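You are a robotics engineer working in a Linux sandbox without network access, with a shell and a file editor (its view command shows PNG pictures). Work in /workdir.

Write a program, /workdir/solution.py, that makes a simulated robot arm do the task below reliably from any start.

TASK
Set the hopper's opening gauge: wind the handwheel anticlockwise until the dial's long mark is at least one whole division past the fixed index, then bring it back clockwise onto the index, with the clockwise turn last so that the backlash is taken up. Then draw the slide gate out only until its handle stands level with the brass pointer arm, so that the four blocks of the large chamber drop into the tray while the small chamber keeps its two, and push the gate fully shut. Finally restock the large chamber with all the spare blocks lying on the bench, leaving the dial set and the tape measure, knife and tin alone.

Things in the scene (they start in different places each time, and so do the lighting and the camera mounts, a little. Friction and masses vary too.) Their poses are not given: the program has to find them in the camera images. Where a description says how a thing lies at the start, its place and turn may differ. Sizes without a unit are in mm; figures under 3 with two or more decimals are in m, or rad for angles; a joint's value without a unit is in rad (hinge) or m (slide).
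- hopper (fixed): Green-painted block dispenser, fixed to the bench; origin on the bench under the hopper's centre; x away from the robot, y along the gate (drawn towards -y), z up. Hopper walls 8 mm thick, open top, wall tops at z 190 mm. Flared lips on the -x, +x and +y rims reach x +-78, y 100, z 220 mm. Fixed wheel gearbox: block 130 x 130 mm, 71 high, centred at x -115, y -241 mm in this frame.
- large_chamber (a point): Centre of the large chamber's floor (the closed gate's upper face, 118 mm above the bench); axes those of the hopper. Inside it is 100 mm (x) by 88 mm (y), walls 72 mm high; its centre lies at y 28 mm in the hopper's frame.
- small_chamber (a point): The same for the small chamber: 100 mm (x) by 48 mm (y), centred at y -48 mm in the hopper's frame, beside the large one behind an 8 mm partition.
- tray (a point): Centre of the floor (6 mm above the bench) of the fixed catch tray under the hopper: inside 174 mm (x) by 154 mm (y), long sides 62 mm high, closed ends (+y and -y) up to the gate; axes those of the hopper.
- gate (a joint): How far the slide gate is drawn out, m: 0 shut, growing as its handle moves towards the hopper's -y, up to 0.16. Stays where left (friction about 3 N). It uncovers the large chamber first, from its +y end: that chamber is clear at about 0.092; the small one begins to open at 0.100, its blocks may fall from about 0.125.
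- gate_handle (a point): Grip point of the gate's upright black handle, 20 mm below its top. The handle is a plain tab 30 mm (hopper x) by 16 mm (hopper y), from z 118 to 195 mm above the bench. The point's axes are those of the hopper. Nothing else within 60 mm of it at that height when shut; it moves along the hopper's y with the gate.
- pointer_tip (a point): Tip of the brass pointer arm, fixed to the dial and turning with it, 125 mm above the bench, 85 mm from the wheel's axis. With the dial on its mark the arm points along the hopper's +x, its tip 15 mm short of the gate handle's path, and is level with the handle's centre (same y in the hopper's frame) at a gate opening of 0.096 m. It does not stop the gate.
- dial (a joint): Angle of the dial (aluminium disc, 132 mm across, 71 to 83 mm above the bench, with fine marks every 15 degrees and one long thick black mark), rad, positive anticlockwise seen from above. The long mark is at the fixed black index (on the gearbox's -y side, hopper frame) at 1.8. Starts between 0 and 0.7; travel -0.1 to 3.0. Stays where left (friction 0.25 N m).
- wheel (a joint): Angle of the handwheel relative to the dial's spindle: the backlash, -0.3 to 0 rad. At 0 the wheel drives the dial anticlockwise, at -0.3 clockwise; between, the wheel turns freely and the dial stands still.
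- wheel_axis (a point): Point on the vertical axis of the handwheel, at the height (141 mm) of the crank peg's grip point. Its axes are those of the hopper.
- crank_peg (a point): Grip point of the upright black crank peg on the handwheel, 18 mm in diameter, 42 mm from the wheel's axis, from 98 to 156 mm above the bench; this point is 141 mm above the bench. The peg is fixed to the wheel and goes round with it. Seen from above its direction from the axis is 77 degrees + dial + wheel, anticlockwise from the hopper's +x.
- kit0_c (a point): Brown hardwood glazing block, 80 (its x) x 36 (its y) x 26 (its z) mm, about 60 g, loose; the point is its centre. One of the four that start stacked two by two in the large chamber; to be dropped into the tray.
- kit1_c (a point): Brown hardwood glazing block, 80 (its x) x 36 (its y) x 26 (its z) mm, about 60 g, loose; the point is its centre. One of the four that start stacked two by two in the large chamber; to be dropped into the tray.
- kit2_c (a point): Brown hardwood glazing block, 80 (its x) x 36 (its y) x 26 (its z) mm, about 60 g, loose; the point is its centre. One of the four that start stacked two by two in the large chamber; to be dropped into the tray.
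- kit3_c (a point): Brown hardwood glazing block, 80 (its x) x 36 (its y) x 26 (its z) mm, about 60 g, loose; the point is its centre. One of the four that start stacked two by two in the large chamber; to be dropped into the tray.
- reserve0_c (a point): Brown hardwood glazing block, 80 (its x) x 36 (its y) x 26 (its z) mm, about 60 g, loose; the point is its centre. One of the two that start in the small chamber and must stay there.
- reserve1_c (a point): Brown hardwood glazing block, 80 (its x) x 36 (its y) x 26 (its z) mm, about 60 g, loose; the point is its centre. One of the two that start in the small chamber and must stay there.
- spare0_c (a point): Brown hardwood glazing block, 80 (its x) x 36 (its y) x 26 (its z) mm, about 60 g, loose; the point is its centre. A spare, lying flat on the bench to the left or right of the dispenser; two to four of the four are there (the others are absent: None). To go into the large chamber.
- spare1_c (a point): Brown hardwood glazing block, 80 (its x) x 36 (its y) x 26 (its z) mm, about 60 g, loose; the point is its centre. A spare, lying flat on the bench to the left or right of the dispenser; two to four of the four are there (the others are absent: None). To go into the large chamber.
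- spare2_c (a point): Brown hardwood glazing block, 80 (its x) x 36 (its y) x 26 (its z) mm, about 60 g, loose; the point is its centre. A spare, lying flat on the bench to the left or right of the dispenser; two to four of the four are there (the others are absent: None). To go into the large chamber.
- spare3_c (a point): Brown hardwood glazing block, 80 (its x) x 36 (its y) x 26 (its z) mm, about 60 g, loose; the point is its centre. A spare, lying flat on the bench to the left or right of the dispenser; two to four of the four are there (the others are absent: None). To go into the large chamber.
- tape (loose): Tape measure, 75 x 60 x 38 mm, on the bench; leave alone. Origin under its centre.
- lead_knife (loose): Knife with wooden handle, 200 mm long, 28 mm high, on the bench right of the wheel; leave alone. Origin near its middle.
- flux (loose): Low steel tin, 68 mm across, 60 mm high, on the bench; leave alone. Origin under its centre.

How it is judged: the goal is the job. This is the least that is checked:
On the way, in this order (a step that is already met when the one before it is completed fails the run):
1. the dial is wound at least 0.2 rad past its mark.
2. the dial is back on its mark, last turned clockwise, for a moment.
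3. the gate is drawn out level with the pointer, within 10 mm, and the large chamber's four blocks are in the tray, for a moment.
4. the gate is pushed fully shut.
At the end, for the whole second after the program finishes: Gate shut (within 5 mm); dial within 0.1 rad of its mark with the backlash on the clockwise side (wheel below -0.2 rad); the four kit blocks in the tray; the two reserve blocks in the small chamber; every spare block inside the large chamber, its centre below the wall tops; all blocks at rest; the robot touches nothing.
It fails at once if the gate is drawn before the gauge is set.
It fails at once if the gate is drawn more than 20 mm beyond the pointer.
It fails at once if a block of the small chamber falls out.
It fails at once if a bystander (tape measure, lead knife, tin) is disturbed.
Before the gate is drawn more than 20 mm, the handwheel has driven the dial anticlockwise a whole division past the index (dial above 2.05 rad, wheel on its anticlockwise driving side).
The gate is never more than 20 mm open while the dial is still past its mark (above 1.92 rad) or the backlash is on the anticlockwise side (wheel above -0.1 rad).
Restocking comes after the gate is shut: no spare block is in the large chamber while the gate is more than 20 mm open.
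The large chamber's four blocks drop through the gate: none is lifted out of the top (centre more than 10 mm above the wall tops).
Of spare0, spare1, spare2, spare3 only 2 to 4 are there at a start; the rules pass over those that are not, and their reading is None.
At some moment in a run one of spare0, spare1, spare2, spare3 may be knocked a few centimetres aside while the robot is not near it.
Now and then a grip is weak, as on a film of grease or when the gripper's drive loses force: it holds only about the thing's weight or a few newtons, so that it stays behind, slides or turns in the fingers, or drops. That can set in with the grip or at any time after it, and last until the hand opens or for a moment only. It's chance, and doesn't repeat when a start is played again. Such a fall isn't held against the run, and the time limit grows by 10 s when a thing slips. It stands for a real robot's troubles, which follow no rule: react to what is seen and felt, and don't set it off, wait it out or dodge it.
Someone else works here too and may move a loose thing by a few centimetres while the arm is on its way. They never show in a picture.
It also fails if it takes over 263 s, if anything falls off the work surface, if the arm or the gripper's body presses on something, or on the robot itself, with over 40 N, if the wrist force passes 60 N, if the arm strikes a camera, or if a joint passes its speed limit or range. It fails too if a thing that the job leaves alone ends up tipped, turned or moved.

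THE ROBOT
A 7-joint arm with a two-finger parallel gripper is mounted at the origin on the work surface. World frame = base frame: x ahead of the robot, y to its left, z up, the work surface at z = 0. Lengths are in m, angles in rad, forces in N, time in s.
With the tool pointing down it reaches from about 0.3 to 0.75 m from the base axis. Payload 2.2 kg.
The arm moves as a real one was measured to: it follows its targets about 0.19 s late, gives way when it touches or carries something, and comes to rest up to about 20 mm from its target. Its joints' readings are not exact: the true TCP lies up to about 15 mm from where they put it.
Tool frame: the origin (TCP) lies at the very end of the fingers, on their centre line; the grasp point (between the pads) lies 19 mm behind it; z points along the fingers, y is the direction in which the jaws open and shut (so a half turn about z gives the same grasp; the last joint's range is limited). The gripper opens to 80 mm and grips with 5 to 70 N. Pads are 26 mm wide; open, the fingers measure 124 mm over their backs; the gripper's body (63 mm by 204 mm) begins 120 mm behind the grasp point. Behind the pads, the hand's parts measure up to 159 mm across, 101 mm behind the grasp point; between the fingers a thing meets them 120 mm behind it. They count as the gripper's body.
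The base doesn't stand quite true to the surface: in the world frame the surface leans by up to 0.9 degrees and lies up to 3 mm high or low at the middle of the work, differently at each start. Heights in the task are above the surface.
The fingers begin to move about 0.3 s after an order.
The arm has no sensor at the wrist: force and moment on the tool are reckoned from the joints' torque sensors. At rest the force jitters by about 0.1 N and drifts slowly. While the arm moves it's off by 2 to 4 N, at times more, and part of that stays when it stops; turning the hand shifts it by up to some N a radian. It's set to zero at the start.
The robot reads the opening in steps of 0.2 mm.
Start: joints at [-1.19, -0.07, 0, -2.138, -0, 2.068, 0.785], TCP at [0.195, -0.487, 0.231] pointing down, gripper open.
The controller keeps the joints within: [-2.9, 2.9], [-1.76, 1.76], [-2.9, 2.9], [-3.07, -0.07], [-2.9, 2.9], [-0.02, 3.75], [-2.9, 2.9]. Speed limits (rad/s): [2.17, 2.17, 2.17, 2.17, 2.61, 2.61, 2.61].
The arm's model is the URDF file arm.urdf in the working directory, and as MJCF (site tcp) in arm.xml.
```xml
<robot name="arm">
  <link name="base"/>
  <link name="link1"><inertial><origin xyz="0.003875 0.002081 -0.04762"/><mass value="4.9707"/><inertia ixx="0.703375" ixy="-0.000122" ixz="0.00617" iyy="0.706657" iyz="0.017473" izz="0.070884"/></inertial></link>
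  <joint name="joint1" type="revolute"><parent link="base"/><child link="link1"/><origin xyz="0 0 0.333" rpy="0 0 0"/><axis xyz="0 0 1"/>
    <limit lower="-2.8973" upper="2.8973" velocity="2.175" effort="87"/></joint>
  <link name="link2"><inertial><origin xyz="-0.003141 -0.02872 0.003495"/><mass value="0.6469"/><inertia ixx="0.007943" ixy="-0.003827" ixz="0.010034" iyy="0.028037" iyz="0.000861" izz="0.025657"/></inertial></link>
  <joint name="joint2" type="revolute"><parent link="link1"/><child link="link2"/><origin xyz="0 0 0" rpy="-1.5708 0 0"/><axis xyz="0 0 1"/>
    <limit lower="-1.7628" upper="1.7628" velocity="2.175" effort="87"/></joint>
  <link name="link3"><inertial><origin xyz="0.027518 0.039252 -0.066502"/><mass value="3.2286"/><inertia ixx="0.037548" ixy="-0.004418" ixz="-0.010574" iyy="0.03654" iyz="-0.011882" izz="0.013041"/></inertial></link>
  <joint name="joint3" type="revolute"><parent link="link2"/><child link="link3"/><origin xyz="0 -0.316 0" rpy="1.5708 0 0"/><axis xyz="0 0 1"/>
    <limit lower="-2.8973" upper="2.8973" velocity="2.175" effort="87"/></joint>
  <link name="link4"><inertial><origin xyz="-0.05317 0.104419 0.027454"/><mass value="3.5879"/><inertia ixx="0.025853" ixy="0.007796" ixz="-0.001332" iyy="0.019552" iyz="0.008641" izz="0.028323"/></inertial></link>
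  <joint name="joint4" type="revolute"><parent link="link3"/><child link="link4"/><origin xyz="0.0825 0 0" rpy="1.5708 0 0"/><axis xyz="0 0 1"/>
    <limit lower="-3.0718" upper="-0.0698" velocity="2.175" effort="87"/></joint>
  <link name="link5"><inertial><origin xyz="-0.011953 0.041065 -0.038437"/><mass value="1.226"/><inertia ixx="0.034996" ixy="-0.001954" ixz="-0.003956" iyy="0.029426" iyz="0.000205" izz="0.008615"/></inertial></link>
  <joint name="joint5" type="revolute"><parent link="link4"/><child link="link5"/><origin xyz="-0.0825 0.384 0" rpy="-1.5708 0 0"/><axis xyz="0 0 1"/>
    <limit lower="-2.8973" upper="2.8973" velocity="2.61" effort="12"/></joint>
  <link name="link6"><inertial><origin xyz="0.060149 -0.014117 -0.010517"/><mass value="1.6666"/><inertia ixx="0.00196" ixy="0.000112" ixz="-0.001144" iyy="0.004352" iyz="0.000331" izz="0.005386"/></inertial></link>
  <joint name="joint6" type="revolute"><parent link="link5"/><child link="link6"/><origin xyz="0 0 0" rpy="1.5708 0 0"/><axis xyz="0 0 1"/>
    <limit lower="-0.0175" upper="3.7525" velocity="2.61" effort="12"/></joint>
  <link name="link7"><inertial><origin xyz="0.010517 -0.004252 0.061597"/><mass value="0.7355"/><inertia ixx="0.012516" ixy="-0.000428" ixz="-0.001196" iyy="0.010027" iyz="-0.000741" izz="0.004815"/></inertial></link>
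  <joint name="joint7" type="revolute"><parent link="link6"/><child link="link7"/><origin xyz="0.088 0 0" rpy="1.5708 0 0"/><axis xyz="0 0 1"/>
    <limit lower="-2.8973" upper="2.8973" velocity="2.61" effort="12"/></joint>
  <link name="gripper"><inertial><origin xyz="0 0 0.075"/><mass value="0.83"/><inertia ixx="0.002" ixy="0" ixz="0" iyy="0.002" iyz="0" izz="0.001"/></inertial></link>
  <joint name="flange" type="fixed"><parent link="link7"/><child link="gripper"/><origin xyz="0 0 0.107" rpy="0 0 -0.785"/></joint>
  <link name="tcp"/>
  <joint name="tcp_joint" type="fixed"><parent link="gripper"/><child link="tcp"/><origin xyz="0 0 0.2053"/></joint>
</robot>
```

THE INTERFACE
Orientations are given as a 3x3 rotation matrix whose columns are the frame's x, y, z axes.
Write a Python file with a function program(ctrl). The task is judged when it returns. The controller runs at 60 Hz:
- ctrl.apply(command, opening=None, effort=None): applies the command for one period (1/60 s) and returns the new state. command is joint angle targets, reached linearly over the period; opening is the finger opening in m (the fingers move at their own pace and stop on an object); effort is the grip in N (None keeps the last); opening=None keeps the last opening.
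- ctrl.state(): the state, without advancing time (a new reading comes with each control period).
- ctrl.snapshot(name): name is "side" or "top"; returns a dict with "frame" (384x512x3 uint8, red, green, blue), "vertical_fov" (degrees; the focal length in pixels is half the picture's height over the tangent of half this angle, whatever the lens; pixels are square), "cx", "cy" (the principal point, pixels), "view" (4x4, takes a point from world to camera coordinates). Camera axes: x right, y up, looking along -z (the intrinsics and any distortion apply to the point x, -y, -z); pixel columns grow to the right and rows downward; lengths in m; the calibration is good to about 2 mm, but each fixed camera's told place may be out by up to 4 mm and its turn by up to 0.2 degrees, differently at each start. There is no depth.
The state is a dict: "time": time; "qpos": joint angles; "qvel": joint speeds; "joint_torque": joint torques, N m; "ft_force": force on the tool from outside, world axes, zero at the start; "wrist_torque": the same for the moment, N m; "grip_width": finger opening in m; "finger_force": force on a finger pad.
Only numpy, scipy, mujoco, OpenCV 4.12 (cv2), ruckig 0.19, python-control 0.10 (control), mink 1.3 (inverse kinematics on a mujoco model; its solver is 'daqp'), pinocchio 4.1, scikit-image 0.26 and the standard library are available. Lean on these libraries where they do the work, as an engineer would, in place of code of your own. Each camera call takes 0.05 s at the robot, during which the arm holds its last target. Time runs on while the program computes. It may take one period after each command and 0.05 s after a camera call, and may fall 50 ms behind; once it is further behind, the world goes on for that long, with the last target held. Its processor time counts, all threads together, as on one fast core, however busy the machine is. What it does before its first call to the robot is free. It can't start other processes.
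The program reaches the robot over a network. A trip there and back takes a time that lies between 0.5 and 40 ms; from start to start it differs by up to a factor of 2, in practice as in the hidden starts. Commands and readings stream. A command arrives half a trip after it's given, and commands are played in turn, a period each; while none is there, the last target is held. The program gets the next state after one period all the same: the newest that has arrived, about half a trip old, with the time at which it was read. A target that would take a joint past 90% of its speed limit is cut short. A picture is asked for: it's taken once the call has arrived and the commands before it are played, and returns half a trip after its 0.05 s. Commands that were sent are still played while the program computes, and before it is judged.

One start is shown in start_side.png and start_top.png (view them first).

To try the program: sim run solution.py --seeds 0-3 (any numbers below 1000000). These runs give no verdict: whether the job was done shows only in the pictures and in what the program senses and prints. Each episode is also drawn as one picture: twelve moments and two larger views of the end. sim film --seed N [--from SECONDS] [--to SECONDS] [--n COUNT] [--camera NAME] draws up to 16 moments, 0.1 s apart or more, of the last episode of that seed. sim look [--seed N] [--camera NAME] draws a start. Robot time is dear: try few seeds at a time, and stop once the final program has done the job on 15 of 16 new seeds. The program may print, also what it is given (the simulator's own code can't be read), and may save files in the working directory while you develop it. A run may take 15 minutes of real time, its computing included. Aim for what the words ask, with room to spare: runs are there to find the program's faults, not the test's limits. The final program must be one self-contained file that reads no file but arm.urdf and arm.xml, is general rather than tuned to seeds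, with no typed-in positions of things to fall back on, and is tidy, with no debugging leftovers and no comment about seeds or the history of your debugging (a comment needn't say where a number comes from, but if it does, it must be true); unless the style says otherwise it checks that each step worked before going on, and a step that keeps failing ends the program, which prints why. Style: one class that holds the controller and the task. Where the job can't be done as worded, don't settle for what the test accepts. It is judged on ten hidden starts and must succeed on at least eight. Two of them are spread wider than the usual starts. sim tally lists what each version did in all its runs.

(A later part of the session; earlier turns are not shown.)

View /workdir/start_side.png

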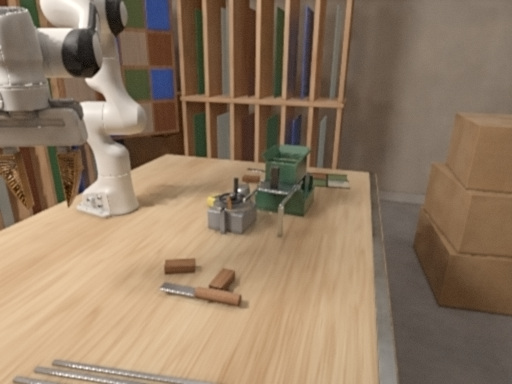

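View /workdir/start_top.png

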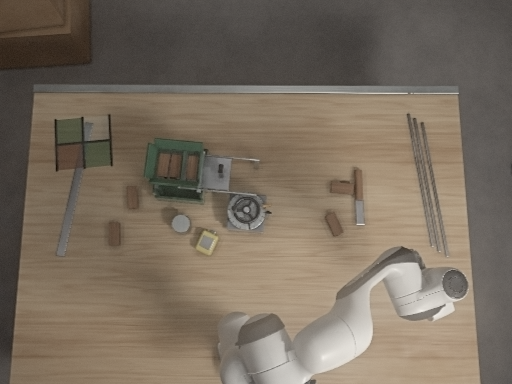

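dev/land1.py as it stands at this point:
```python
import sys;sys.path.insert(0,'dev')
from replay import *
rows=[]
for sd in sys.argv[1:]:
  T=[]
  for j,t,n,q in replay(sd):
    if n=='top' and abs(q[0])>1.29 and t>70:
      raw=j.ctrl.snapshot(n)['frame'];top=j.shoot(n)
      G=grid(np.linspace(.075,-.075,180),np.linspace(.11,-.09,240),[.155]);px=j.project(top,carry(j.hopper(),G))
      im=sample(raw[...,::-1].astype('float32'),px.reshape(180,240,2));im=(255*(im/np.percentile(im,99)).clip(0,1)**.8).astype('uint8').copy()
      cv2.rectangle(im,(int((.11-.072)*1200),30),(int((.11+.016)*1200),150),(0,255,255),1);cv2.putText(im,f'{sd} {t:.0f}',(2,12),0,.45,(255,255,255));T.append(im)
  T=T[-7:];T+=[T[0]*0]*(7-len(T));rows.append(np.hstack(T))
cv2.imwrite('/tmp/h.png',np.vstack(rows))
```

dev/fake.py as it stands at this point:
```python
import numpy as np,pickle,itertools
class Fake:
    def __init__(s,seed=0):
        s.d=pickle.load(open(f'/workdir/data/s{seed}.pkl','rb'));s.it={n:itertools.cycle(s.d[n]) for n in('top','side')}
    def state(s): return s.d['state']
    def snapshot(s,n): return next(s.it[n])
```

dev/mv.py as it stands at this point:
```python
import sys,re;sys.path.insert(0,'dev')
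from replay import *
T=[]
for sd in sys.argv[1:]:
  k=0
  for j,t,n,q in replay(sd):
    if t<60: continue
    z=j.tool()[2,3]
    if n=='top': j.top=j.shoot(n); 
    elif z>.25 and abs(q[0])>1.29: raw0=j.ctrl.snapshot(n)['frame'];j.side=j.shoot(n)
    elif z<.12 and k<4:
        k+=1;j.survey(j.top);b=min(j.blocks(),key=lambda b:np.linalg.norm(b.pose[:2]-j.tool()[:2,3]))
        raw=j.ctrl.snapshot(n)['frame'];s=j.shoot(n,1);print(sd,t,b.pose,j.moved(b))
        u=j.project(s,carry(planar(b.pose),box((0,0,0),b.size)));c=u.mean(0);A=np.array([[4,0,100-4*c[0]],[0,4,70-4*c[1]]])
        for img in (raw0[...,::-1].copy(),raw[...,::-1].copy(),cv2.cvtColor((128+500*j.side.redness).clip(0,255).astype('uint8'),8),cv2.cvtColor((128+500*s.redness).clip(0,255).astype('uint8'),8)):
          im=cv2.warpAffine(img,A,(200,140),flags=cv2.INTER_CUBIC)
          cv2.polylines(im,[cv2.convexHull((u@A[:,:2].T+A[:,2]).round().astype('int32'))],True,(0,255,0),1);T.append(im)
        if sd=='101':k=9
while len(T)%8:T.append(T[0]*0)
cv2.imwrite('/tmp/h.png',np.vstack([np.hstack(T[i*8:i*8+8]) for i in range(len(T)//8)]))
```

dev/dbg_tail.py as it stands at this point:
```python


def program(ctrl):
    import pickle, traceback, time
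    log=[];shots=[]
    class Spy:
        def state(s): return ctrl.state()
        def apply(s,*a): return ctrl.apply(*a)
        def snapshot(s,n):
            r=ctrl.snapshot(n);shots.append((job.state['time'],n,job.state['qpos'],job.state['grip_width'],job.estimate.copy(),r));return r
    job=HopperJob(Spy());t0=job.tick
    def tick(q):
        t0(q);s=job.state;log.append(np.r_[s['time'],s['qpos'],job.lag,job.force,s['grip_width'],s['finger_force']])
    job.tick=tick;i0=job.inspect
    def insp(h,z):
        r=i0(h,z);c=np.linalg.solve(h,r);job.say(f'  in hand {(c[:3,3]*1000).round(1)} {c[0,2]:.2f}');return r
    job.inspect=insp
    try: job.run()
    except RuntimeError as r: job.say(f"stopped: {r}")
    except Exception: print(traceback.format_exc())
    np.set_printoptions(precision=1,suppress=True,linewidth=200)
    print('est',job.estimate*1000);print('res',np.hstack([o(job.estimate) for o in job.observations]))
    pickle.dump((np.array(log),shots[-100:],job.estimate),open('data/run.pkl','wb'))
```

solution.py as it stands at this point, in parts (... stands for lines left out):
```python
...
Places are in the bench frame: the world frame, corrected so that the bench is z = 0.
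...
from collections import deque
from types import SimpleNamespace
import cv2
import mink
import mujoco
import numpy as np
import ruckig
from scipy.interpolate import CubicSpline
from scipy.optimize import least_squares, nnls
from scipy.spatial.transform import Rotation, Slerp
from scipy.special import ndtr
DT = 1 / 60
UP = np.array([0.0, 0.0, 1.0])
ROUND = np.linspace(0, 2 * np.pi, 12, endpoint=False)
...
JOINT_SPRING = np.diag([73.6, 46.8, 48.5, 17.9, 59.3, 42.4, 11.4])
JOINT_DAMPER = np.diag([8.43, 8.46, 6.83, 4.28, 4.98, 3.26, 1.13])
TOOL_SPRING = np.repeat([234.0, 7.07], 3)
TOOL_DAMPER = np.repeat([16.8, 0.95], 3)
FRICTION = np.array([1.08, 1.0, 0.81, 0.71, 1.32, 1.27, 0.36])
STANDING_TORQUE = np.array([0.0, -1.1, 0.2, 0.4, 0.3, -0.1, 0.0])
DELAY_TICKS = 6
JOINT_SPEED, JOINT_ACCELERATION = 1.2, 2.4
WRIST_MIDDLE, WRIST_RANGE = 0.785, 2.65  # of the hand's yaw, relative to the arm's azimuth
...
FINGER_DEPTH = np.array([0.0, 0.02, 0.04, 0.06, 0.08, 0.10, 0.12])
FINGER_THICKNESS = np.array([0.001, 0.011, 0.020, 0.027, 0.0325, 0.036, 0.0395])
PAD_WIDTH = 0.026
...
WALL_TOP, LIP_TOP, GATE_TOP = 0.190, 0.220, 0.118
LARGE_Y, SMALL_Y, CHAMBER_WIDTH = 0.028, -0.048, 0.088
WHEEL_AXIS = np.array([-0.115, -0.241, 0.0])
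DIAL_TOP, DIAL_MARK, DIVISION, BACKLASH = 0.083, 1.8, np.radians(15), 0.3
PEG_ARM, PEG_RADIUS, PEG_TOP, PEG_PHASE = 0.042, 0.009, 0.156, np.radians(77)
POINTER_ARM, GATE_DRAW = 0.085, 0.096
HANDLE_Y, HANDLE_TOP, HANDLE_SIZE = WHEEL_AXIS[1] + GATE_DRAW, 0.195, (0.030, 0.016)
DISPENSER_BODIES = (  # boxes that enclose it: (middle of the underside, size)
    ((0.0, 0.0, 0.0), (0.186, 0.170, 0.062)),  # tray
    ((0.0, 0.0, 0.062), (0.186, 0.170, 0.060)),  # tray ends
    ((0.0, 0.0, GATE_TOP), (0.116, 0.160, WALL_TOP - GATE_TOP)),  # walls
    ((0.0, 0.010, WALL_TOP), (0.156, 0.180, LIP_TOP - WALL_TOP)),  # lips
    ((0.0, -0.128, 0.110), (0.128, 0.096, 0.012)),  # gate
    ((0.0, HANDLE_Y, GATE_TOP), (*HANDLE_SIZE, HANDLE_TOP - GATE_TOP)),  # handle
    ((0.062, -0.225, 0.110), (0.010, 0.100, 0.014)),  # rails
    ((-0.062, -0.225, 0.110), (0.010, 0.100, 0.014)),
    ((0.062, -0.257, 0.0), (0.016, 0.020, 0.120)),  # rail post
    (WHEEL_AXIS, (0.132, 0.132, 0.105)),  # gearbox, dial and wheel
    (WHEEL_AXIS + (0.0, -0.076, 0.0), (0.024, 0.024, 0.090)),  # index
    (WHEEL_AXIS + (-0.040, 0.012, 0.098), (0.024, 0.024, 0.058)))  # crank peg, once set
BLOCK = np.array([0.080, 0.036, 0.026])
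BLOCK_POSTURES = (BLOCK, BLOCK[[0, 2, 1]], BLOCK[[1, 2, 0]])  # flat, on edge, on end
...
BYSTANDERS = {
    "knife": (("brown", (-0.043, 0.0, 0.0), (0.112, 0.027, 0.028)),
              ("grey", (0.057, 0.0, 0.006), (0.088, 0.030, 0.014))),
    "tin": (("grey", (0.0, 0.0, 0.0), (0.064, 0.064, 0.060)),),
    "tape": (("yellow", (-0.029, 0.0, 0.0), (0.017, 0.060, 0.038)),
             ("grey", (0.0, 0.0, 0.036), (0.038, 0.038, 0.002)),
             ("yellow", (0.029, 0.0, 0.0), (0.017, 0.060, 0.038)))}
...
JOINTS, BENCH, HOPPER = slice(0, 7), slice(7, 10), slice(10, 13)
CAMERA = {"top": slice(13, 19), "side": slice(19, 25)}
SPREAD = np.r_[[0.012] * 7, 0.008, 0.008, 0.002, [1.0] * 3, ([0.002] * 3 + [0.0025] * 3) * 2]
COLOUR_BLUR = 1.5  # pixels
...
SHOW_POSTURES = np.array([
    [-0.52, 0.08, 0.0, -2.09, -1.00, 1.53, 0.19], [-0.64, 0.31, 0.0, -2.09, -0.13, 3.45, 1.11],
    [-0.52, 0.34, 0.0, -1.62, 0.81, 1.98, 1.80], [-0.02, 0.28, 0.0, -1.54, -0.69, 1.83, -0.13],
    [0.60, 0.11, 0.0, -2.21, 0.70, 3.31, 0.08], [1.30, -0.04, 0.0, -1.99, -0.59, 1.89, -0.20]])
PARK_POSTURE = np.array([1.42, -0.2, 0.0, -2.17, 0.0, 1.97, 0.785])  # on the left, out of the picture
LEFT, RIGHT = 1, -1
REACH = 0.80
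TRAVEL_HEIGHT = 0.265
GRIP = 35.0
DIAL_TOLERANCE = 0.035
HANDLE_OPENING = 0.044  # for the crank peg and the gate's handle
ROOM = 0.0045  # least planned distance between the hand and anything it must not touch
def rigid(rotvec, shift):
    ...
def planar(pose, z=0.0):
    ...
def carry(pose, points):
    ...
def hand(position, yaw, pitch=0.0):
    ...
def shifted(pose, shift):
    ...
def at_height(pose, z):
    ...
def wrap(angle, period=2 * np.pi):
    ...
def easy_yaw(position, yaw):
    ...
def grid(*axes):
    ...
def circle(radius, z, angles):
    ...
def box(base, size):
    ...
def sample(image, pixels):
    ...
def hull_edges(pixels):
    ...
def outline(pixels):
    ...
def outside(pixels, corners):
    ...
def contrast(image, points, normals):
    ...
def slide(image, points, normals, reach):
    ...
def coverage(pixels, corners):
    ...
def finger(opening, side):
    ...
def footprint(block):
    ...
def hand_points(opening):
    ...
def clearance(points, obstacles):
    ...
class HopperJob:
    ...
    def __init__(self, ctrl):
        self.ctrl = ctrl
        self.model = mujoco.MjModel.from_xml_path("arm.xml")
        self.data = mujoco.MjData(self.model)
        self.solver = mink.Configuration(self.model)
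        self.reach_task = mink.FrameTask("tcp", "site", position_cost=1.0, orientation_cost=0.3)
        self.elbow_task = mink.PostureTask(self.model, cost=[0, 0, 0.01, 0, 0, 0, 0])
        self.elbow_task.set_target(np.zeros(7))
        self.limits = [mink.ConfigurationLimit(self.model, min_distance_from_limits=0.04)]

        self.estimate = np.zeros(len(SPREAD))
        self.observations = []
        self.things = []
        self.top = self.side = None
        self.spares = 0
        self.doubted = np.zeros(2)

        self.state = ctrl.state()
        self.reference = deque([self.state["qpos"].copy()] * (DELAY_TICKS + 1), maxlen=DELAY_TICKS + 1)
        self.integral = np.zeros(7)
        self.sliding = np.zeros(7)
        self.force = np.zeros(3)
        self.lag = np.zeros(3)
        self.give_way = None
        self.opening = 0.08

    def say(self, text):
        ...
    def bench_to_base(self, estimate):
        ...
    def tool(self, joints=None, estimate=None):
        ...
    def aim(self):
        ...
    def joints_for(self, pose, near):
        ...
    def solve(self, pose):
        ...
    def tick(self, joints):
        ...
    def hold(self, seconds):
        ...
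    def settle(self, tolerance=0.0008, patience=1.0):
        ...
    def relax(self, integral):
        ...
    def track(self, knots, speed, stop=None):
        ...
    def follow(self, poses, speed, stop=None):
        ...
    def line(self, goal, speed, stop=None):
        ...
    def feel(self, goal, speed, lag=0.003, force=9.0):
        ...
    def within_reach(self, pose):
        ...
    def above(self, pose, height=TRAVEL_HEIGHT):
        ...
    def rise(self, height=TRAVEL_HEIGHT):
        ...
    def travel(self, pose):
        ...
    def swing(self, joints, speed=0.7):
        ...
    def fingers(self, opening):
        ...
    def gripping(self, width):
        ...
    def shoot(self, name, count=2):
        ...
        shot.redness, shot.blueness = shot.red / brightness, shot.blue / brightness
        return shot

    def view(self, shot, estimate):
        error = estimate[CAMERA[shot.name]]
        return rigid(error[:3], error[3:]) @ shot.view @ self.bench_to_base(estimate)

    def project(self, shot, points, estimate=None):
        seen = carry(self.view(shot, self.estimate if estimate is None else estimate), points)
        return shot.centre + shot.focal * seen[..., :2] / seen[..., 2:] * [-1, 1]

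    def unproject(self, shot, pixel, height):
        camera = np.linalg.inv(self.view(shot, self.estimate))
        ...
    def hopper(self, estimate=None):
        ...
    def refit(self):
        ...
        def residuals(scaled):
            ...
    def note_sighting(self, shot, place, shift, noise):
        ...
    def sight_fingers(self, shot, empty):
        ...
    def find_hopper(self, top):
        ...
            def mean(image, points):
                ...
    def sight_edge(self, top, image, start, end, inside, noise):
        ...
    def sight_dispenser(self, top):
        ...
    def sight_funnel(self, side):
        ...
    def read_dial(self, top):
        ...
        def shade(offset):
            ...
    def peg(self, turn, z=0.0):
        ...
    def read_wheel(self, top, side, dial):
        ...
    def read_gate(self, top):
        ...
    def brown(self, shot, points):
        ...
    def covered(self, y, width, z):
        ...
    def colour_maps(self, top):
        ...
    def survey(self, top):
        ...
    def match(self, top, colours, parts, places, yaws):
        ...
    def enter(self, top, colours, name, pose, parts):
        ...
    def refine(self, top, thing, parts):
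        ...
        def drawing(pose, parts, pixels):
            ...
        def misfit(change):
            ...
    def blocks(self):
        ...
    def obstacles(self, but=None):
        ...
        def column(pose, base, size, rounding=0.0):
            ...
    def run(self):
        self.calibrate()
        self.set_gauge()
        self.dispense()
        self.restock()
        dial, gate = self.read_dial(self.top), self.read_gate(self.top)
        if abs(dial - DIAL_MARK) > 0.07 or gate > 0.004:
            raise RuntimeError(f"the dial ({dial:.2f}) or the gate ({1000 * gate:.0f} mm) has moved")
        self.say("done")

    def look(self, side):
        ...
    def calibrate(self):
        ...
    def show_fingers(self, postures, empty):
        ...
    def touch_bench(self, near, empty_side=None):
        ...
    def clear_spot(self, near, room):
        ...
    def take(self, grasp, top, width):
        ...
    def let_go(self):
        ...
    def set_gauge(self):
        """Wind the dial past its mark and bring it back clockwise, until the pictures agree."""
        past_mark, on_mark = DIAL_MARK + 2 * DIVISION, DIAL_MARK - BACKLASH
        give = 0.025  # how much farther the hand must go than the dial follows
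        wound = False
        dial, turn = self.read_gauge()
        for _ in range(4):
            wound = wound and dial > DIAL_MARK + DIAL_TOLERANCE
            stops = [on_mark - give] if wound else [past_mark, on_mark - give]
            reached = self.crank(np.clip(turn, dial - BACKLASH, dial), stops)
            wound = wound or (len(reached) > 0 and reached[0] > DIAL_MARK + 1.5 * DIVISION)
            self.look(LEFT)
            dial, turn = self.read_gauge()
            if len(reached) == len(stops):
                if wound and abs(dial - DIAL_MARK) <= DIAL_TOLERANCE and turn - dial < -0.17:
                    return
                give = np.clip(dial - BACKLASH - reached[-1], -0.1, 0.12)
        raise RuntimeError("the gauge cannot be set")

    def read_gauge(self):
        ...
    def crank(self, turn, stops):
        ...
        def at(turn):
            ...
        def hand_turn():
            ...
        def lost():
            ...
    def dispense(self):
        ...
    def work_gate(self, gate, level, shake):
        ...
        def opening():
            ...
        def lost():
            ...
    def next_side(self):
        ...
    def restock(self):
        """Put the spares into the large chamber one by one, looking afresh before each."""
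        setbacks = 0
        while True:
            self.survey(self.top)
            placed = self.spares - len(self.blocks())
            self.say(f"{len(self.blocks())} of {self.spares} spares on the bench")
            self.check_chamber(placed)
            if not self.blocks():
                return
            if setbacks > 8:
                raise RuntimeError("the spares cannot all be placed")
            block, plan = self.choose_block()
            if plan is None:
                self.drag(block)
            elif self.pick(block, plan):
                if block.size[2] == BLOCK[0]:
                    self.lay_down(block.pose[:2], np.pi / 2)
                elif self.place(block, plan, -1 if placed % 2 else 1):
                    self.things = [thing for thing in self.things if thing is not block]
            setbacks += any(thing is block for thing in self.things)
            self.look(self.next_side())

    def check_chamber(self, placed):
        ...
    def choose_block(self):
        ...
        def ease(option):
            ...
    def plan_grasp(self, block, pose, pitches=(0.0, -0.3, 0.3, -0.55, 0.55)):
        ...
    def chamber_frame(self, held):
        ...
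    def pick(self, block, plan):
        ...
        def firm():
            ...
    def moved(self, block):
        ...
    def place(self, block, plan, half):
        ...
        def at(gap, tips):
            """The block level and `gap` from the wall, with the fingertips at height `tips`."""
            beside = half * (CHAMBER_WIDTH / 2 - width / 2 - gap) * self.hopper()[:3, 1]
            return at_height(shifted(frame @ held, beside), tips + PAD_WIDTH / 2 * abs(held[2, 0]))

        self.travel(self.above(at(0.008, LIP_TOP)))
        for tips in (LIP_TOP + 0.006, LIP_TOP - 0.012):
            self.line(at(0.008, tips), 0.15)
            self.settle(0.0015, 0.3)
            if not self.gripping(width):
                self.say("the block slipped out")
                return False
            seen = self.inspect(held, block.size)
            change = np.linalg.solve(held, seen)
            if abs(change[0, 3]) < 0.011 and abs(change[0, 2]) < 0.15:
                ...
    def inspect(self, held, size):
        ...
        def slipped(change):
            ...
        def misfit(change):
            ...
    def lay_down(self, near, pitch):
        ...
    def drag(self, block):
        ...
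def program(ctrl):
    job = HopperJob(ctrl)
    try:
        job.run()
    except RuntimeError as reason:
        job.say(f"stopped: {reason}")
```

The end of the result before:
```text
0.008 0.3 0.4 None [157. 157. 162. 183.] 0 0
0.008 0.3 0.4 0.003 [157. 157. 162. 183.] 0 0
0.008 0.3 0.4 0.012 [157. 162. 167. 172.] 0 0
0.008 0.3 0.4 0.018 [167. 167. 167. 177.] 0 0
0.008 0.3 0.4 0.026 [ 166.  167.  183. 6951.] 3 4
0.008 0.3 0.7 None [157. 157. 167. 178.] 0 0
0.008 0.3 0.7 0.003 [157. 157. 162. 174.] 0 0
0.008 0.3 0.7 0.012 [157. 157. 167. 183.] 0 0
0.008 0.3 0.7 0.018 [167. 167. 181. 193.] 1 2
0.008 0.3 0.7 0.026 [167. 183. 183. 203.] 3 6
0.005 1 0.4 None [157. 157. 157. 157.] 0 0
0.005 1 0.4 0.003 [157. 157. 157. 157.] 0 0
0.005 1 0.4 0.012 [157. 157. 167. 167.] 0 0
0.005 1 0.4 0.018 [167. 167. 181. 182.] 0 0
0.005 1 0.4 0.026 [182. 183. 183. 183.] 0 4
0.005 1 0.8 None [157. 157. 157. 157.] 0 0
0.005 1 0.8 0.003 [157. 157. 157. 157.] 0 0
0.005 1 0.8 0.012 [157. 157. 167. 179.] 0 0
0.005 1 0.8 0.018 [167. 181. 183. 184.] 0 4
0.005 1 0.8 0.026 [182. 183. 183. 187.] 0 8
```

```bash
cd /workdir && sed -i 's/self.place(block, plan, -1 if placed % 2 else 1)/self.place(block, plan, 1 if placed % 2 else -1)/' dev/p5_task.py && python - <<'E'
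s=open('dev/dbg_tail.py').read()
s=s.replace("    try: job.run()\n","""    FAULTS=list(__FAULTS__);cur=[None];c0=job.choose_block;p0=job.pick;k0=job.crank;g0=job.work_gate
    def choose():
        b,plan=c0();cur[0]=f=FAULTS.pop(0) if FAULTS and plan is not None else None
        if f: job.say(f'  FAULT {f}')
        if f and f[0] in('shift','turn'):
            d=planar(b.pose)[:3,:2]@np.array(f[1:3]);plan.grasp=shifted(plan.grasp,d)
        return b,plan
    def pick(b,plan):
        global GRIP
        ok=p0(b,plan);f=cur[0]
        if ok and f and f[0]=='lay': job.lay_down(b.pose[:2],0.0);return False
        if ok and f and f[0]=='drop':
            job.line(job.aim()@rigid([0,f[1],f[2]],[0,0,.1]),.2);job.fingers(.05);job.fingers(0.)
        if ok and f and f[0]=='turn':
            o=job.opening;job.opening=f[3];job.hold(f[4]);job.opening=0.;job.hold(.6);job.say(f"  width {job.state['grip_width']}")
        return ok
    def timed(fn,key):
        def g(*a,**k):
            if FAULTS and FAULTS[0][0]==key: f=FAULTS.pop(0);job.say(f'  FAULT {f}');weak[:]=job.state['time']+f[1],f[2],f[3]
            try: return fn(*a,**k)
            finally: weak[0]=1e9
        return g
    job.choose_block=choose;job.pick=pick;job.crank=timed(k0,'peg');job.work_gate=timed(g0,'handle')
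    try: job.run()
""")
s=s.replace("        def apply(s,*a): return ctrl.apply(*a)","""        def apply(s,q,o,e):
            if job.state['time']>weak[0]: o,e=max(o,weak[1]),weak[2]
            return ctrl.apply(q,o,e)""").replace("log=[];shots=[]","log=[];shots=[];weak=[1e9,0,0]")
open('dev/dbg_tail.py','w').write(s)
E
cat > dev/go.sh <<'E'
#!/bin/bash
# run the instrumented build on each seed given; faults from dev/faults<seed>.txt
cd /workdir; cat dev/p[1-5]_*.py > solution.py; cp solution.py dev/core.py
for s in "$@"; do F=$(cat dev/faults$s.txt 2>/dev/null || echo '[]'); ( cat solution.py; sed "s#data/run.pkl#data/run$s.pkl#; s#__FAULTS__#$F#" dev/dbg_tail.py ) > dev/dbg$s.py; python -m py_compile dev/dbg$s.py || exit; ( sim run dev/dbg$s.py --seeds $s > /tmp/out$s.txt 2>&1; rm dev/dbg$s.py ) & done; wait
for s in "$@"; do grep -v '^    est\|^    res' /tmp/out$s.txt; done
E
echo "[('shift',.025,0),('shift',0,.025),('lay',),('shift',-.036,0)]" > dev/faults104.txt
echo "[('peg',8,.0,5),('handle',6,.0,5),('drop',.5,0),('turn',.02,0,.0358,1.0)]" > dev/faults101.txt
dev/go.sh 104 101; python dev/land1.py 101 104
```

View /tmp/h.png

```text
seed 104: ran (180.37 s, 2.02 s of it while the program computed)
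  peaks (forces smoothed over 0.04 s; joint_speed as a share of its limit): {'wrist_N': 11.55, 'joint_speed': 0.58}; upsets: ['spare0 knocked at 27.2 s']
  printed:
    [ 40.0 s] hopper at [ 0.615  0.199 -0.078], 4 spares
    [ 40.0 s] dial at 0.695, wheel at -0.24
    [ 55.5 s] wheel wound to [2.327 1.472]
    [ 58.5 s] dial at 1.826, wheel at -0.35
    [ 68.4 s] gate drawn 93.7 mm, pointer at 93.7 mm
    [ 76.8 s] gate 0.0 mm open, large chamber 0% covered
    [ 76.8 s] 4 of 4 spares on the bench
    [ 76.8 s]   FAULT ('shift', 0.025, 0)
    [ 76.8 s] taking the block at [0.366 0.394 1.12 ]
    [ 88.0 s]   in hand [29.5  0.  -3.5] -0.04
    [ 88.0 s] the block sits 29 mm and 0.04 rad off in the fingers
    [ 90.1 s]   in hand [-0.7  0.  -1.2] 0.04
    [ 94.9 s] 3 of 4 spares on the bench
    [ 94.9 s]   FAULT ('shift', 0, 0.025)
    [ 94.9 s] taking the block at [0.53  0.44  1.323]
    [101.3 s] the fingers came down on something
    [104.1 s] 3 of 4 spares on the bench
    [104.1 s]   FAULT ('lay',)
    [104.1 s] taking the block at [0.531 0.441 1.328]
    [113.3 s] laying the block down to take it afresh
    [123.2 s] 3 of 4 spares on the bench
    [123.2 s]   FAULT ('shift', -0.036, 0)
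    [123.2 s] taking the block at [0.35  0.462 2.446]
    [135.5 s]   in hand [-35.5   0.   -1.2] 0.09
    [135.5 s] the block sits 35 mm and 0.09 rad off in the fingers
    [137.6 s]   in hand [ 2.9 -0.   0.1] -0.01
    [143.0 s] 2 of 4 spares on the bench
    [143.0 s] taking the block at [ 0.517 -0.392  0.023]
    [156.0 s]   in hand [ 1.   0.  -3.9] 0.04
    [161.6 s] 1 of 4 spares on the bench
    [161.6 s] taking the block at [ 0.408 -0.283  2.731]
    [173.1 s]   in hand [ 2.4  0.  -5.1] 0.11
    [178.8 s] 0 of 4 spares on the bench
    [178.8 s] done
seed 104 drawn, picture: /workdir/pics/film_64_104.png
1 run
seed 101: ran (150.47 s, 1.31 s of it while the program computed)
  peaks (forces smoothed over 0.04 s; joint_speed as a share of its limit): {'wrist_N': 11.06, 'joint_speed': 0.57}; upsets: ['spare0 knocked at 28.5 s']
  printed:
    [ 39.8 s] hopper at [0.602 0.118 0.074], 2 spares
    [ 39.8 s] dial at 0.092, wheel at -0.11
    [ 39.8 s]   FAULT ('peg', 8, 0.0, 5)
    [ 55.5 s] wheel wound to [2.327 1.478]
    [ 58.7 s] dial at 1.838, wheel at -0.32
    [ 67.7 s] wheel wound to [1.436]
    [ 70.9 s] dial at 1.789, wheel at -0.33
    [ 70.9 s]   FAULT ('handle', 6, 0.0, 5)
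    [ 81.0 s] gate drawn 97.0 mm, pointer at 97.0 mm
    [ 89.5 s] gate 0.5 mm open, large chamber 0% covered
    [ 89.5 s] 2 of 2 spares on the bench
    [ 89.5 s]   FAULT ('drop', 0.5, 0)
    [ 89.5 s] taking the block at [0.553 0.373 1.893]
    [105.6 s] the block slipped out
    [108.2 s] 2 of 2 spares on the bench
    [108.2 s]   FAULT ('turn', 0.02, 0, 0.0358, 1.0)
    [108.2 s] taking the block at [0.545 0.411 2.604]
    [120.3 s]   width 0.033846999999999995
    [123.9 s]   in hand [25.8  0.  -0.3] -0.02
    [123.9 s] the block sits 26 mm and 0.02 rad off in the fingers
    [125.9 s]   in hand [-3.3  0.  -0.2] -0.04
    [131.2 s] 1 of 2 spares on the bench
    [131.2 s] taking the block at [ 0.575 -0.363 -0.009]
    [143.2 s]   in hand [ 1.9  0.  -2.5] 0.03
    [148.8 s] 0 of 2 spares on the bench
    [148.8 s] done
seed 101 drawn, picture: /workdir/pics/film_65_101.png
1 run
```

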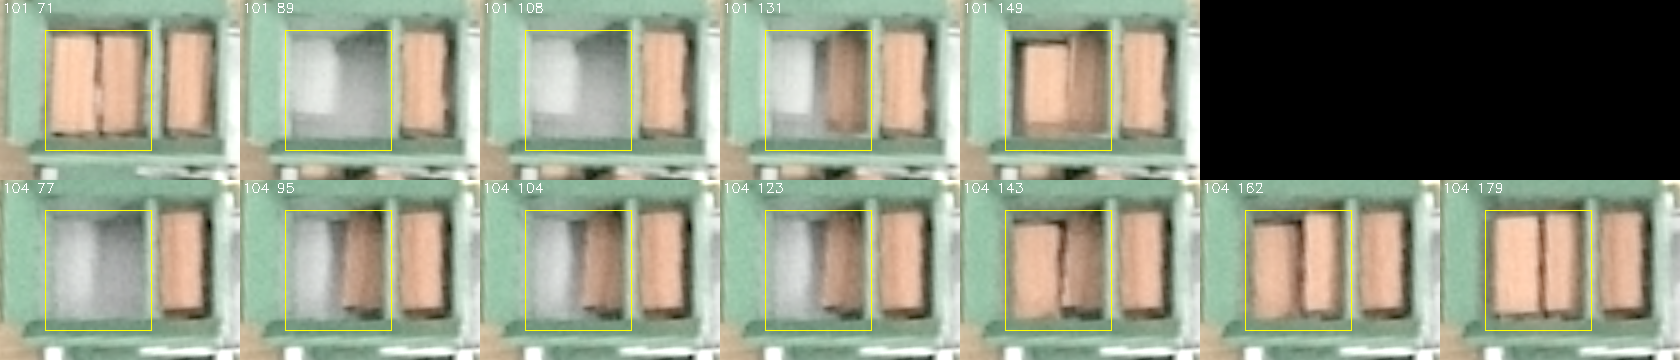

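```bash
cd /workdir && rm dev/faults*.txt
echo "[('peg',8.5,.035,5),('handle',6.6,.035,5),('drop',0,0)]" > dev/faults107.txt
echo "[('peg',12.5,.035,5),('handle',11,.035,5),('drop',.7,.4)]" > dev/faults108.txt
dev/go.sh 107 108; python dev/land1.py 107 108
```

View /tmp/h.png

```text
seed 107: ran (174.1 s, 1.62 s of it while the program computed)
  peaks (forces smoothed over 0.04 s; joint_speed as a share of its limit): {'wrist_N': 11.58, 'joint_speed': 0.58}; upsets: ['spare1 knocked at 48.0 s']
  printed:
    [ 40.1 s] hopper at [0.57  0.051 0.117], 3 spares
    [ 40.1 s] dial at 0.456, wheel at -0.25
    [ 40.1 s]   FAULT ('peg', 8.5, 0.035, 5)
    [ 49.0 s] the grip on the peg gave way
    [ 50.7 s] wheel wound to []
    [ 54.1 s] dial at 1.786, wheel at 0.05
    [ 67.1 s] wheel wound to [2.327 1.472]
    [ 70.4 s] dial at 1.797, wheel at -0.32
    [ 70.4 s]   FAULT ('handle', 6.6, 0.035, 5)
    [ 78.6 s] gate drawn 39.5 mm, pointer at 96.3 mm
    [ 83.4 s] gate 38.5 mm open, large chamber 100% covered
    [ 92.8 s] gate drawn 96.3 mm, pointer at 96.3 mm
    [101.5 s] gate 0.0 mm open, large chamber 0% covered
    [101.5 s] 3 of 3 spares on the bench
    [101.5 s]   FAULT ('drop', 0, 0)
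    [101.5 s] taking the block at [0.366 0.404 2.326]
    [116.7 s] the block slipped out
    [119.3 s] 3 of 3 spares on the bench
    [119.3 s] taking the block at [0.365 0.405 2.33 ]
    [132.2 s]   in hand [ 6.6  0.  -1.9] -0.00
    [137.4 s] 2 of 3 spares on the bench
    [137.4 s] taking the block at [0.609 0.316 0.217]
    [149.8 s]   in hand [ 8.8  0.  -2.4] -0.01
    [155.3 s] 1 of 3 spares on the bench
    [155.3 s] taking the block at [ 0.493 -0.477  2.344]
    [167.0 s]   in hand [ 6.9  0.  -3.1] 0.03
    [172.5 s] 0 of 3 spares on the bench
    [172.5 s] done
seed 107 drawn, picture: /workdir/pics/film_66_107.png
1 run
seed 108: ran (143.18 s, 1.36 s of it while the program computed)
  peaks (forces smoothed over 0.04 s; joint_speed as a share of its limit): {'wrist_N': 10.7, 'joint_speed': 0.58}; upsets: ['spare0 was moved 27 mm at 16.6 s', 'spare0 knocked at 50.5 s']
  printed:
    [ 40.0 s] hopper at [ 0.623  0.214 -0.016], 2 spares
    [ 40.0 s] dial at 0.500, wheel at -0.11
    [ 40.0 s]   FAULT ('peg', 12.5, 0.035, 5)
    [ 54.2 s] wheel wound to [2.327 1.476]
    [ 57.3 s] dial at 1.768, wheel at -0.27
    [ 57.3 s]   FAULT ('handle', 11, 0.035, 5)
    [ 67.2 s] gate drawn 98.9 mm, pointer at 98.7 mm
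    [ 74.1 s] gate 18.5 mm open, large chamber 0% covered
    [ 86.6 s] gate 0.0 mm open, large chamber 0% covered
    [ 86.6 s] 2 of 2 spares on the bench
    [ 86.6 s]   FAULT ('drop', 0.7, 0.4)
    [ 86.6 s] taking the block at [0.487 0.366 2.049]
    [103.5 s] the block slipped out
    [106.0 s] 2 of 2 spares on the bench
    [106.0 s] taking the block at [0.508 0.396 1.495]
    [118.3 s]   in hand [ 3.9 -0.   6. ] 0.03
    [123.9 s] 1 of 2 spares on the bench
    [123.9 s] taking the block at [ 0.568 -0.419  2.166]
    [135.9 s]   in hand [ 4.  -0.   4.4] -0.01
    [141.5 s] 0 of 2 spares on the bench
    [141.5 s] done
seed 108 drawn, picture: /workdir/pics/film_67_108.png
1 run
```

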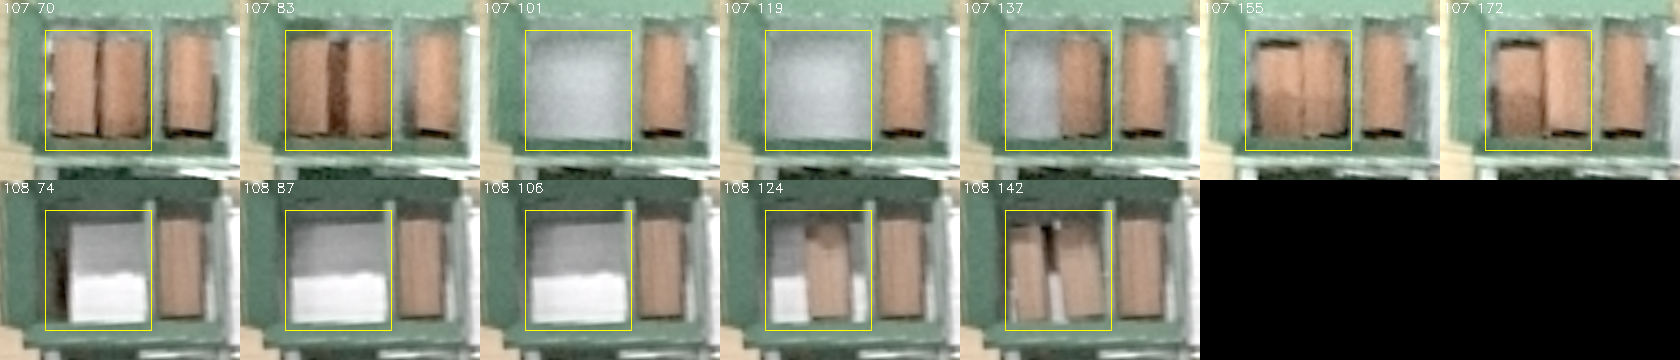

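```bash
cd /workdir && rm dev/faults*.txt; ( cat solution.py; cat <<'E'
def program(ctrl):
    global GRIP
    j=HopperJob(ctrl);j.calibrate();j.say=lambda t:None;j.moved=lambda b:False
    j.survey(j.top);p=min(j.blocks(),key=lambda b:b.pose[1]).pose
    for k in range(15):
        extra,g=[(.005,35),(.016,35),(.005,8)][k%3]
        b=min(j.blocks(),key=lambda b:np.linalg.norm(b.pose[:2]-p[:2]));plan=j.plan_grasp(b,b.pose)
        GRIP=35.;r=j.rise;j.rise=lambda h=0:j.line(shifted(plan.grasp,UP*.066),.15)
        ok=j.pick(b,plan);j.rise=r
        j.settle();GRIP=g;j.hold(.5*(g<30));T=j.tool();w=j.state['grip_width'];j.fingers(b.size[1]+extra);GRIP=35.
        j.look(RIGHT);j.survey(j.top);n=min(j.blocks(),key=lambda x:np.linalg.norm(x.pose[:2]-b.pose[:2]));p=n.pose
        print(round(j.state['time']),ok,extra,g,round(w*1000,1),'moved',((np.r_[n.pose[:2],0]-T[:3,3])@T[:3,:2]*1000).round(1),'yaw %.2f'%wrap(n.pose[2]-b.pose[2],np.pi),n.size)
        if j.state['time']>243: break
E
) > dev/x.py; sim run dev/x.py --seeds 104
```

```text
seed 104: ran (231.09 s, 4.08 s of it while the program computed)
  peaks (forces smoothed over 0.04 s; joint_speed as a share of its limit): {'wrist_N': 9.29, 'joint_speed': 0.58}; upsets: ['spare0 knocked at 27.2 s']
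  printed:
    [ 39.6 s] hopper at [ 0.615  0.199 -0.078], 4 spares
    54 True 0.005 35 33.8 moved [-8.7  7.2] yaw -0.01 [0.08  0.036 0.026]
    66 True 0.016 35 33.8 moved [-4.6 11.9] yaw -0.02 [0.08  0.036 0.026]
    79 True 0.005 8 35.2 moved [-2.5 -1.6] yaw 0.01 [0.08  0.036 0.026]
    91 True 0.005 35 33.8 moved [-1.   7.1] yaw -0.01 [0.08  0.036 0.026]
    103 True 0.016 35 33.8 moved [-1.8 -0.8] yaw 0.01 [0.08  0.036 0.026]
    116 False 0.005 8 45.3 moved [1.9 1.9] yaw 0.01 [0.08  0.036 0.026]
    128 True 0.005 35 33.3 moved [-2.8  4.9] yaw -0.00 [0.08  0.036 0.026]
    140 True 0.016 35 33.3 moved [-0.7  4. ] yaw -0.00 [0.08  0.036 0.026]
    153 True 0.005 8 35.2 moved [ -0.9 -19.8] yaw -0.01 [0.08  0.036 0.026]
    165 True 0.005 35 33.3 moved [ 9.1 -6.2] yaw 0.03 [0.08  0.036 0.026]
    178 True 0.016 35 33.3 moved [-4.5  7.4] yaw -0.01 [0.08  0.036 0.026]
    191 True 0.005 8 35.2 moved [-4.5 -5.2] yaw 0.02 [0.08  0.036 0.026]
    203 True 0.005 35 33.3 moved [  8.4 -14.2] yaw 0.04 [0.08  0.036 0.026]
    216 True 0.016 35 33.3 moved [-7.9  6.1] yaw -0.02 [0.08  0.036 0.026]
    229 True 0.005 8 35.2 moved [-4.1  0.3] yaw 0.00 [0.08  0.036 0.026]
seed 104 drawn, picture: /workdir/pics/film_68_104.png
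1 run
```

```bash
cd /workdir && cat > /tmp/drop5.py <<'E'
exec(open('/tmp/drop4.py').read().split('def run')[0])
def run(m,w,v,adapt,free=False):
    d=mujoco.MjData(m)
    for i in range(1 if free else 4):
        h=(-1,1)[i%2]
        if adapt and i:
            tops=[]
            for s in(-1,1):
                tops.append(np.mean([.3-mujoco.mj_ray(m,d,np.array([x,.028+s*y,.3]),np.array([0,0,-1.]),None,1,-1,np.zeros(1,'int32')) for x in(-.02,.02) for y in(.008,.022,.036)]))
            h=(-1,1)[int(np.argmin(tops))]
        r=R.from_rotvec([rng.normal()*.02,rng.normal()*.04,rng.normal()*.02]);z=.197
        while 1:
            d.qpos[7*i:7*i+3]=rng.normal()*.003,.028+.022*h*(not free)+rng.normal()*.001,z;d.qpos[7*i+3:7*i+7]=r.as_quat(scalar_first=True);d.qvel[6*i:6*i+6]=rng.normal(size=6)*[v,v,0,w,w/2,0]
            mujoco.mj_forward(m,d)
            if any(5+i in c.geom and min(c.geom)>=5 for c in d.contact): z+=.002
            else: break
        mujoco.mj_step(m,d,400)
    return (d.qpos[1]-.028)*1000 if free else d.qpos[2::7].max()*1000
for tc,dr,mu,w,v in((.005,1,.6,5,0),(.005,1,.6,2,.06),(.008,.35,.6,2,.02)):
    m=model(tc,dr,mu);print('scatter',np.std([run(m,w,v,0,True) for _ in range(60)]))
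    for ad in (0,1):
        a=np.array([run(m,w,v,ad) for _ in range(300)]);print(tc,dr,mu,ad,np.percentile(a,[10,50,90,99]).round(),(a>190).sum(),(a>184).sum())
E
python /tmp/drop5.py
```

```text
scatter 7.909907842568647
0.005 1 0.6 0 [157. 157. 181. 193.] 16 20
0.005 1 0.6 1 [157. 157. 182. 191.] 12 18
scatter 7.651282831937439
0.005 1 0.6 0 [157. 157. 177. 184.] 0 4
0.005 1 0.6 1 [157. 157. 179. 184.] 2 4
scatter 7.992352827608863
0.008 0.35 0.6 0 [157. 157. 172. 183.] 2 2
0.008 0.35 0.6 1 [157. 157. 174. 183.] 0 0
```

```bash
cd /workdir && cat dev/p[1-5]_*.py > solution.py && cp solution.py dev/core.py && awk 'length>112{print FILENAME":"FNR": "length": "$0}' dev/p[1-5]_*.py; python - <<'E'
import ast,re,collections
s=open('/workdir/solution.py').read();t=ast.parse(s)
w=collections.Counter(re.findall(r'[A-Za-z_]\w*',s))
for n in ast.walk(t):
    if isinstance(n,(ast.FunctionDef,ast.ClassDef)) and w[n.name]<2: print('unused def',n.name)
    if isinstance(n,ast.alias) and w[(n.asname or n.name)]<2: print('unused import',n.name)
    if isinstance(n,ast.Name) and isinstance(n.ctx,ast.Store) and w[n.id]<2: print('unused',n.id)
    if isinstance(n,ast.Attribute) and isinstance(n.ctx,ast.Store) and w[n.attr]<2: print('unused attr',n.attr)
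for f in ast.walk(t):
    if isinstance(f,ast.FunctionDef):
        st={n.id for n in ast.walk(f) if isinstance(n,ast.Name) and isinstance(n.ctx,ast.Store)}|{a.arg for a in f.args.args}
        ld={n.id for n in ast.walk(f) if isinstance(n,ast.Name) and isinstance(n.ctx,ast.Load)}
        if st-ld-{'_'}: print(f.name,st-ld-{'_'})
E
cat dev/plans.py; cat > dev/chk.py <<'E'
import sys;sys.path.insert(0,'dev')
from core import *;from fake import Fake
for sd in range(40):
    j=HopperJob(Fake(sd));j.top=top=j.shoot('top');j.side=j.shoot('side');j.find_hopper(top)
    for _ in range(2): j.observations.clear();j.sight_dispenser(top);j.refit()
    j.sight_funnel(j.side);j.refit();span=np.linspace(-.05,.05,9)
    e=np.vstack([grid([-0.066, 0.066], 1.4 * span, [0.205]), grid(span, [0.088], [0.205]),grid(span, 0.8 * span - 0.128, [0.14]), WHEEL_AXIS + grid(span, span, [0.11])])
    print(sd,j.brown(top,e).sum(),'%.2f %.2f %.2f'%(j.brown(j.side,grid(0.9 * span, [LARGE_Y], [0.206, 0.212])).mean(),j.covered(SMALL_Y,.03,.17),j.covered(LARGE_Y,.07,.15)),end=' | ')
E
python dev/chk.py
```

```text
dev/p3_calib.py:58: 113:         inner, outer = (np.vstack([grid([0.078 + step], along, [LIP_TOP]), grid(along, [0.1 + step], [LIP_TOP])])
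dev/p3_calib.py:114: 118:         funnel = np.vstack([grid([-0.078, 0.078], [-0.08, 0.08], [LIP_TOP]), grid([-0.058, 0.058], [0.1], [LIP_TOP])])
dev/p4_see.py:123: 120:         border = np.vstack([grid(np.linspace(-0.5, 0.5, 5), [-0.5, 0.5], [0.0]), grid([-0.5, 0.5], [-0.2, 0.2], [0.0])])
dev/p4_see.py:125: 117:         scale = (self.project(top, places.mean(0) + 0.01 * np.eye(3)[:2]) - self.project(top, places.mean(0))) / 0.01
dev/p4_see.py:132: 116:                 score = sample(colours[colour], inner).mean(1) / seen - 0.7 * sample(colours[colour], outer).mean(1)
dev/p4_see.py:148: 114:             return [0.55 * coverage(pixels, corners) + 0.45 * coverage(pixels, corners[4:]) for corners in shapes]
dev/p4_see.py:154: 121:         pixels = pixels[(outside(pixels, corners) < 5) & (sample(cv2.erode(top.visible, np.ones((3, 3))), pixels) > 0.5)]
unused def program
unused def __init__
unused def unproject
unused attr target_position
unused attr max_velocity
unused attr max_acceleration
unused attr max_jerk
bench_to_base {'self'}
import sys,time,pickle;sys.path.insert(0,'dev')
from core import *;from fake import Fake
np.set_printoptions(precision=3,suppress=True,linewidth=200)
class Stop(Exception):pass
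def stop(*a,**k): raise Stop
for sd in range(40):
    F=Fake(sd);j=HopperJob(F);top=j.top=j.shoot('top',2);j.side=j.shoot('side');j.find_hopper(top);j.sight_dispenser(top);j.refit();j.sight_funnel(j.side);j.refit();j.survey(top);j.travel=stop
    j.check_chamber(0);assert j.covered(SMALL_Y,.03,.17)>.6 and j.covered(LARGE_Y,.07,.145)>.7
    for b in j.blocks():
        t=time.time();p=j.plan_grasp(b,b.pose);assert b.size[2]==.026
        if p is None:
            try:j.drag(b)
            except Stop: print(sd,'      ',round(time.time()-t,2))
            except RuntimeError as e: print(sd,'   !!!',e)
print('ok')
0 0 0.00 0.99 0.92 | 1 0 0.00 1.00 1.00 | 2 0 0.00 0.99 1.00 | 3 0 0.00 0.99 0.99 | 4 0 0.00 0.98 1.00 | 5 0 0.00 0.97 0.92 | 6 0 0.00 0.99 0.94 | 7 0 0.00 0.87 0.91 | 8 0 0.00 0.94 0.99 | 9 0 0.00 0.99 0.99 | 10 0 0.00 0.99 1.00 | 11 0 0.00 0.99 1.00 | 12 0 0.00 0.97 0.93 | 13 0 0.00 0.99 0.94 | 14 0 0.00 1.00 1.00 | 15 0 0.00 0.99 0.99 | 16 0 0.00 0.99 1.00 | 17 0 0.00 1.00 0.99 | 18 0 0.00 0.99 0.94 | 19 0 0.00 1.00 0.99 | 20 0 0.00 1.00 1.00 | 21 0 0.00 0.99 1.00 | 22 0 0.00 0.99 1.00 | 23 0 0.00 0.99 0.92 | 24 0 0.00 0.93 1.00 | 25 0 0.00 0.99 0.98 | 26 0 0.00 0.99 1.00 | 27 0 0.00 0.98 0.99 | 28 0 0.00 0.95 0.92 | 29 0 0.00 1.00 1.00 | 30 0 0.00 1.00 0.99 | 31 0 0.00 0.99 0.98 | 32 0 0.00 1.00 1.00 | 33 2 0.00 1.00 1.00 | 34 0 0.00 0.98 1.00 | 35 0 0.00 1.00 1.00 | 36 0 0.00 0.99 1.00 | 37 0 0.00 0.99 1.00 | 38 0 0.00 0.99 1.00 | 39 0 0.00 1.00 0.99 |
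```

```bash
cd /workdir && python - <<'E'
def sub(p,*pairs):
    s=open(p).read()
    for a,b in pairs:
        assert s.count(a)==1,(p,a);s=s.replace(a,b)
    open(p,'w').write(s)
s=open('dev/p2_motion.py').read();open('dev/p2_motion.py','w').write(s[:s.index('\n    def unproject')])
sub('dev/p3_calib.py',
('''        inner, outer = (np.vstack([grid([0.078 + step], along, [LIP_TOP]), grid(along, [0.1 + step], [LIP_TOP])])
                        for step in (-0.007, 0.007))
''','''        inner, outer = (np.vstack([grid([0.078 + step], along, [LIP_TOP]),
                                   grid(along, [0.1 + step], [LIP_TOP])]) for step in (-0.007, 0.007))
'''),
('''[LIP_TOP]), grid([-0.058, 0.058], [0.1], [LIP_TOP])])''','''[LIP_TOP]),
                            grid([-0.058, 0.058], [0.1], [LIP_TOP])])'''))
sub('dev/p4_see.py',
('''[0.0]), grid([-0.5, 0.5], [-0.2, 0.2], [0.0])])''','''[0.0]),
                            grid([-0.5, 0.5], [-0.2, 0.2], [0.0])])'''),
('''        scale = (self.project(top, places.mean(0) + 0.01 * np.eye(3)[:2]) - self.project(top, places.mean(0))) / 0.01
''','''        middle = places.mean(0)
        scale = (self.project(top, middle + 0.01 * np.eye(3)[:2]) - self.project(top, middle)) / 0.01
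'''),
('''                score = sample(colours[colour], inner).mean(1) / seen - 0.7 * sample(colours[colour], outer).mean(1)
                np.minimum(row, score, out=row)
''','''                within, around = (sample(colours[colour], points).mean(1) for points in (inner, outer))
                np.minimum(row, within / seen - 0.7 * around, out=row)
'''),
('''[0.55 * coverage(pixels, corners) + 0.45 * coverage(pixels, corners[4:]) for corners in shapes]''','''[0.55 * coverage(pixels, shape) + 0.45 * coverage(pixels, shape[4:]) for shape in shapes]'''),
('''        pixels = pixels[(outside(pixels, corners) < 5) & (sample(cv2.erode(top.visible, np.ones((3, 3))), pixels) > 0.5)]
''','''        visible = sample(cv2.erode(top.visible, np.ones((3, 3))), pixels) > 0.5
        pixels = pixels[visible & (outside(pixels, corners) < 5)]
'''))
sub('dev/p5_task.py',('turn - dial < -0.17','turn - dial < -0.2'),('abs(change[0, 2]) < 0.15','abs(change[0, 2]) < 0.2'),
('self.say("done")','self.say(f"done: dial at {dial:.3f}, gate {1000 * gate:.1f} mm open")'))
sub('dev/p2_motion.py',('self.doubted = np.zeros(2)','self.doubted = np.zeros(2)  # the last place from which a block seemed to have been moved'))
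E
cat dev/p[1-5]_*.py > solution.py && cp solution.py dev/core.py && grep -n -A6 "def project" solution.py && python dev/plans.py | tail -12 && python dev/mv.py 104 | head -3 && cat > dev/final.sh <<'E'
#!/bin/bash
cd /workdir; for s in "$@"; do sim run solution.py --seeds $s > /tmp/fin$s.txt 2>&1 & done; wait; for s in "$@"; do cat /tmp/fin$s.txt; done
E
chmod +x dev/final.sh
```

```text
494:    def project(self, shot, points, estimate=None):
495-        seen = carry(self.view(shot, self.estimate if estimate is None else estimate), points)
496-        return shot.centre + shot.focal * seen[..., :2] / seen[..., 2:] * [-1, 1]
497-
498-    # ------------------------------------------------------------------ calibration
499-
500-    def hopper(self, estimate=None):
[  0.0 s] sliding the block at [0.522 0.348 0.134] by [0.   0.08]
7        0.41
[  0.0 s] sliding the block at [0.592 0.404 0.328] by [0.   0.03]
9        0.53
ok
104 79.8417 [0.366 0.394 1.12 ] False
104 98.275 [0.53  0.44  1.323] False
104 107.2833 [0.531 0.441 1.328] False
```

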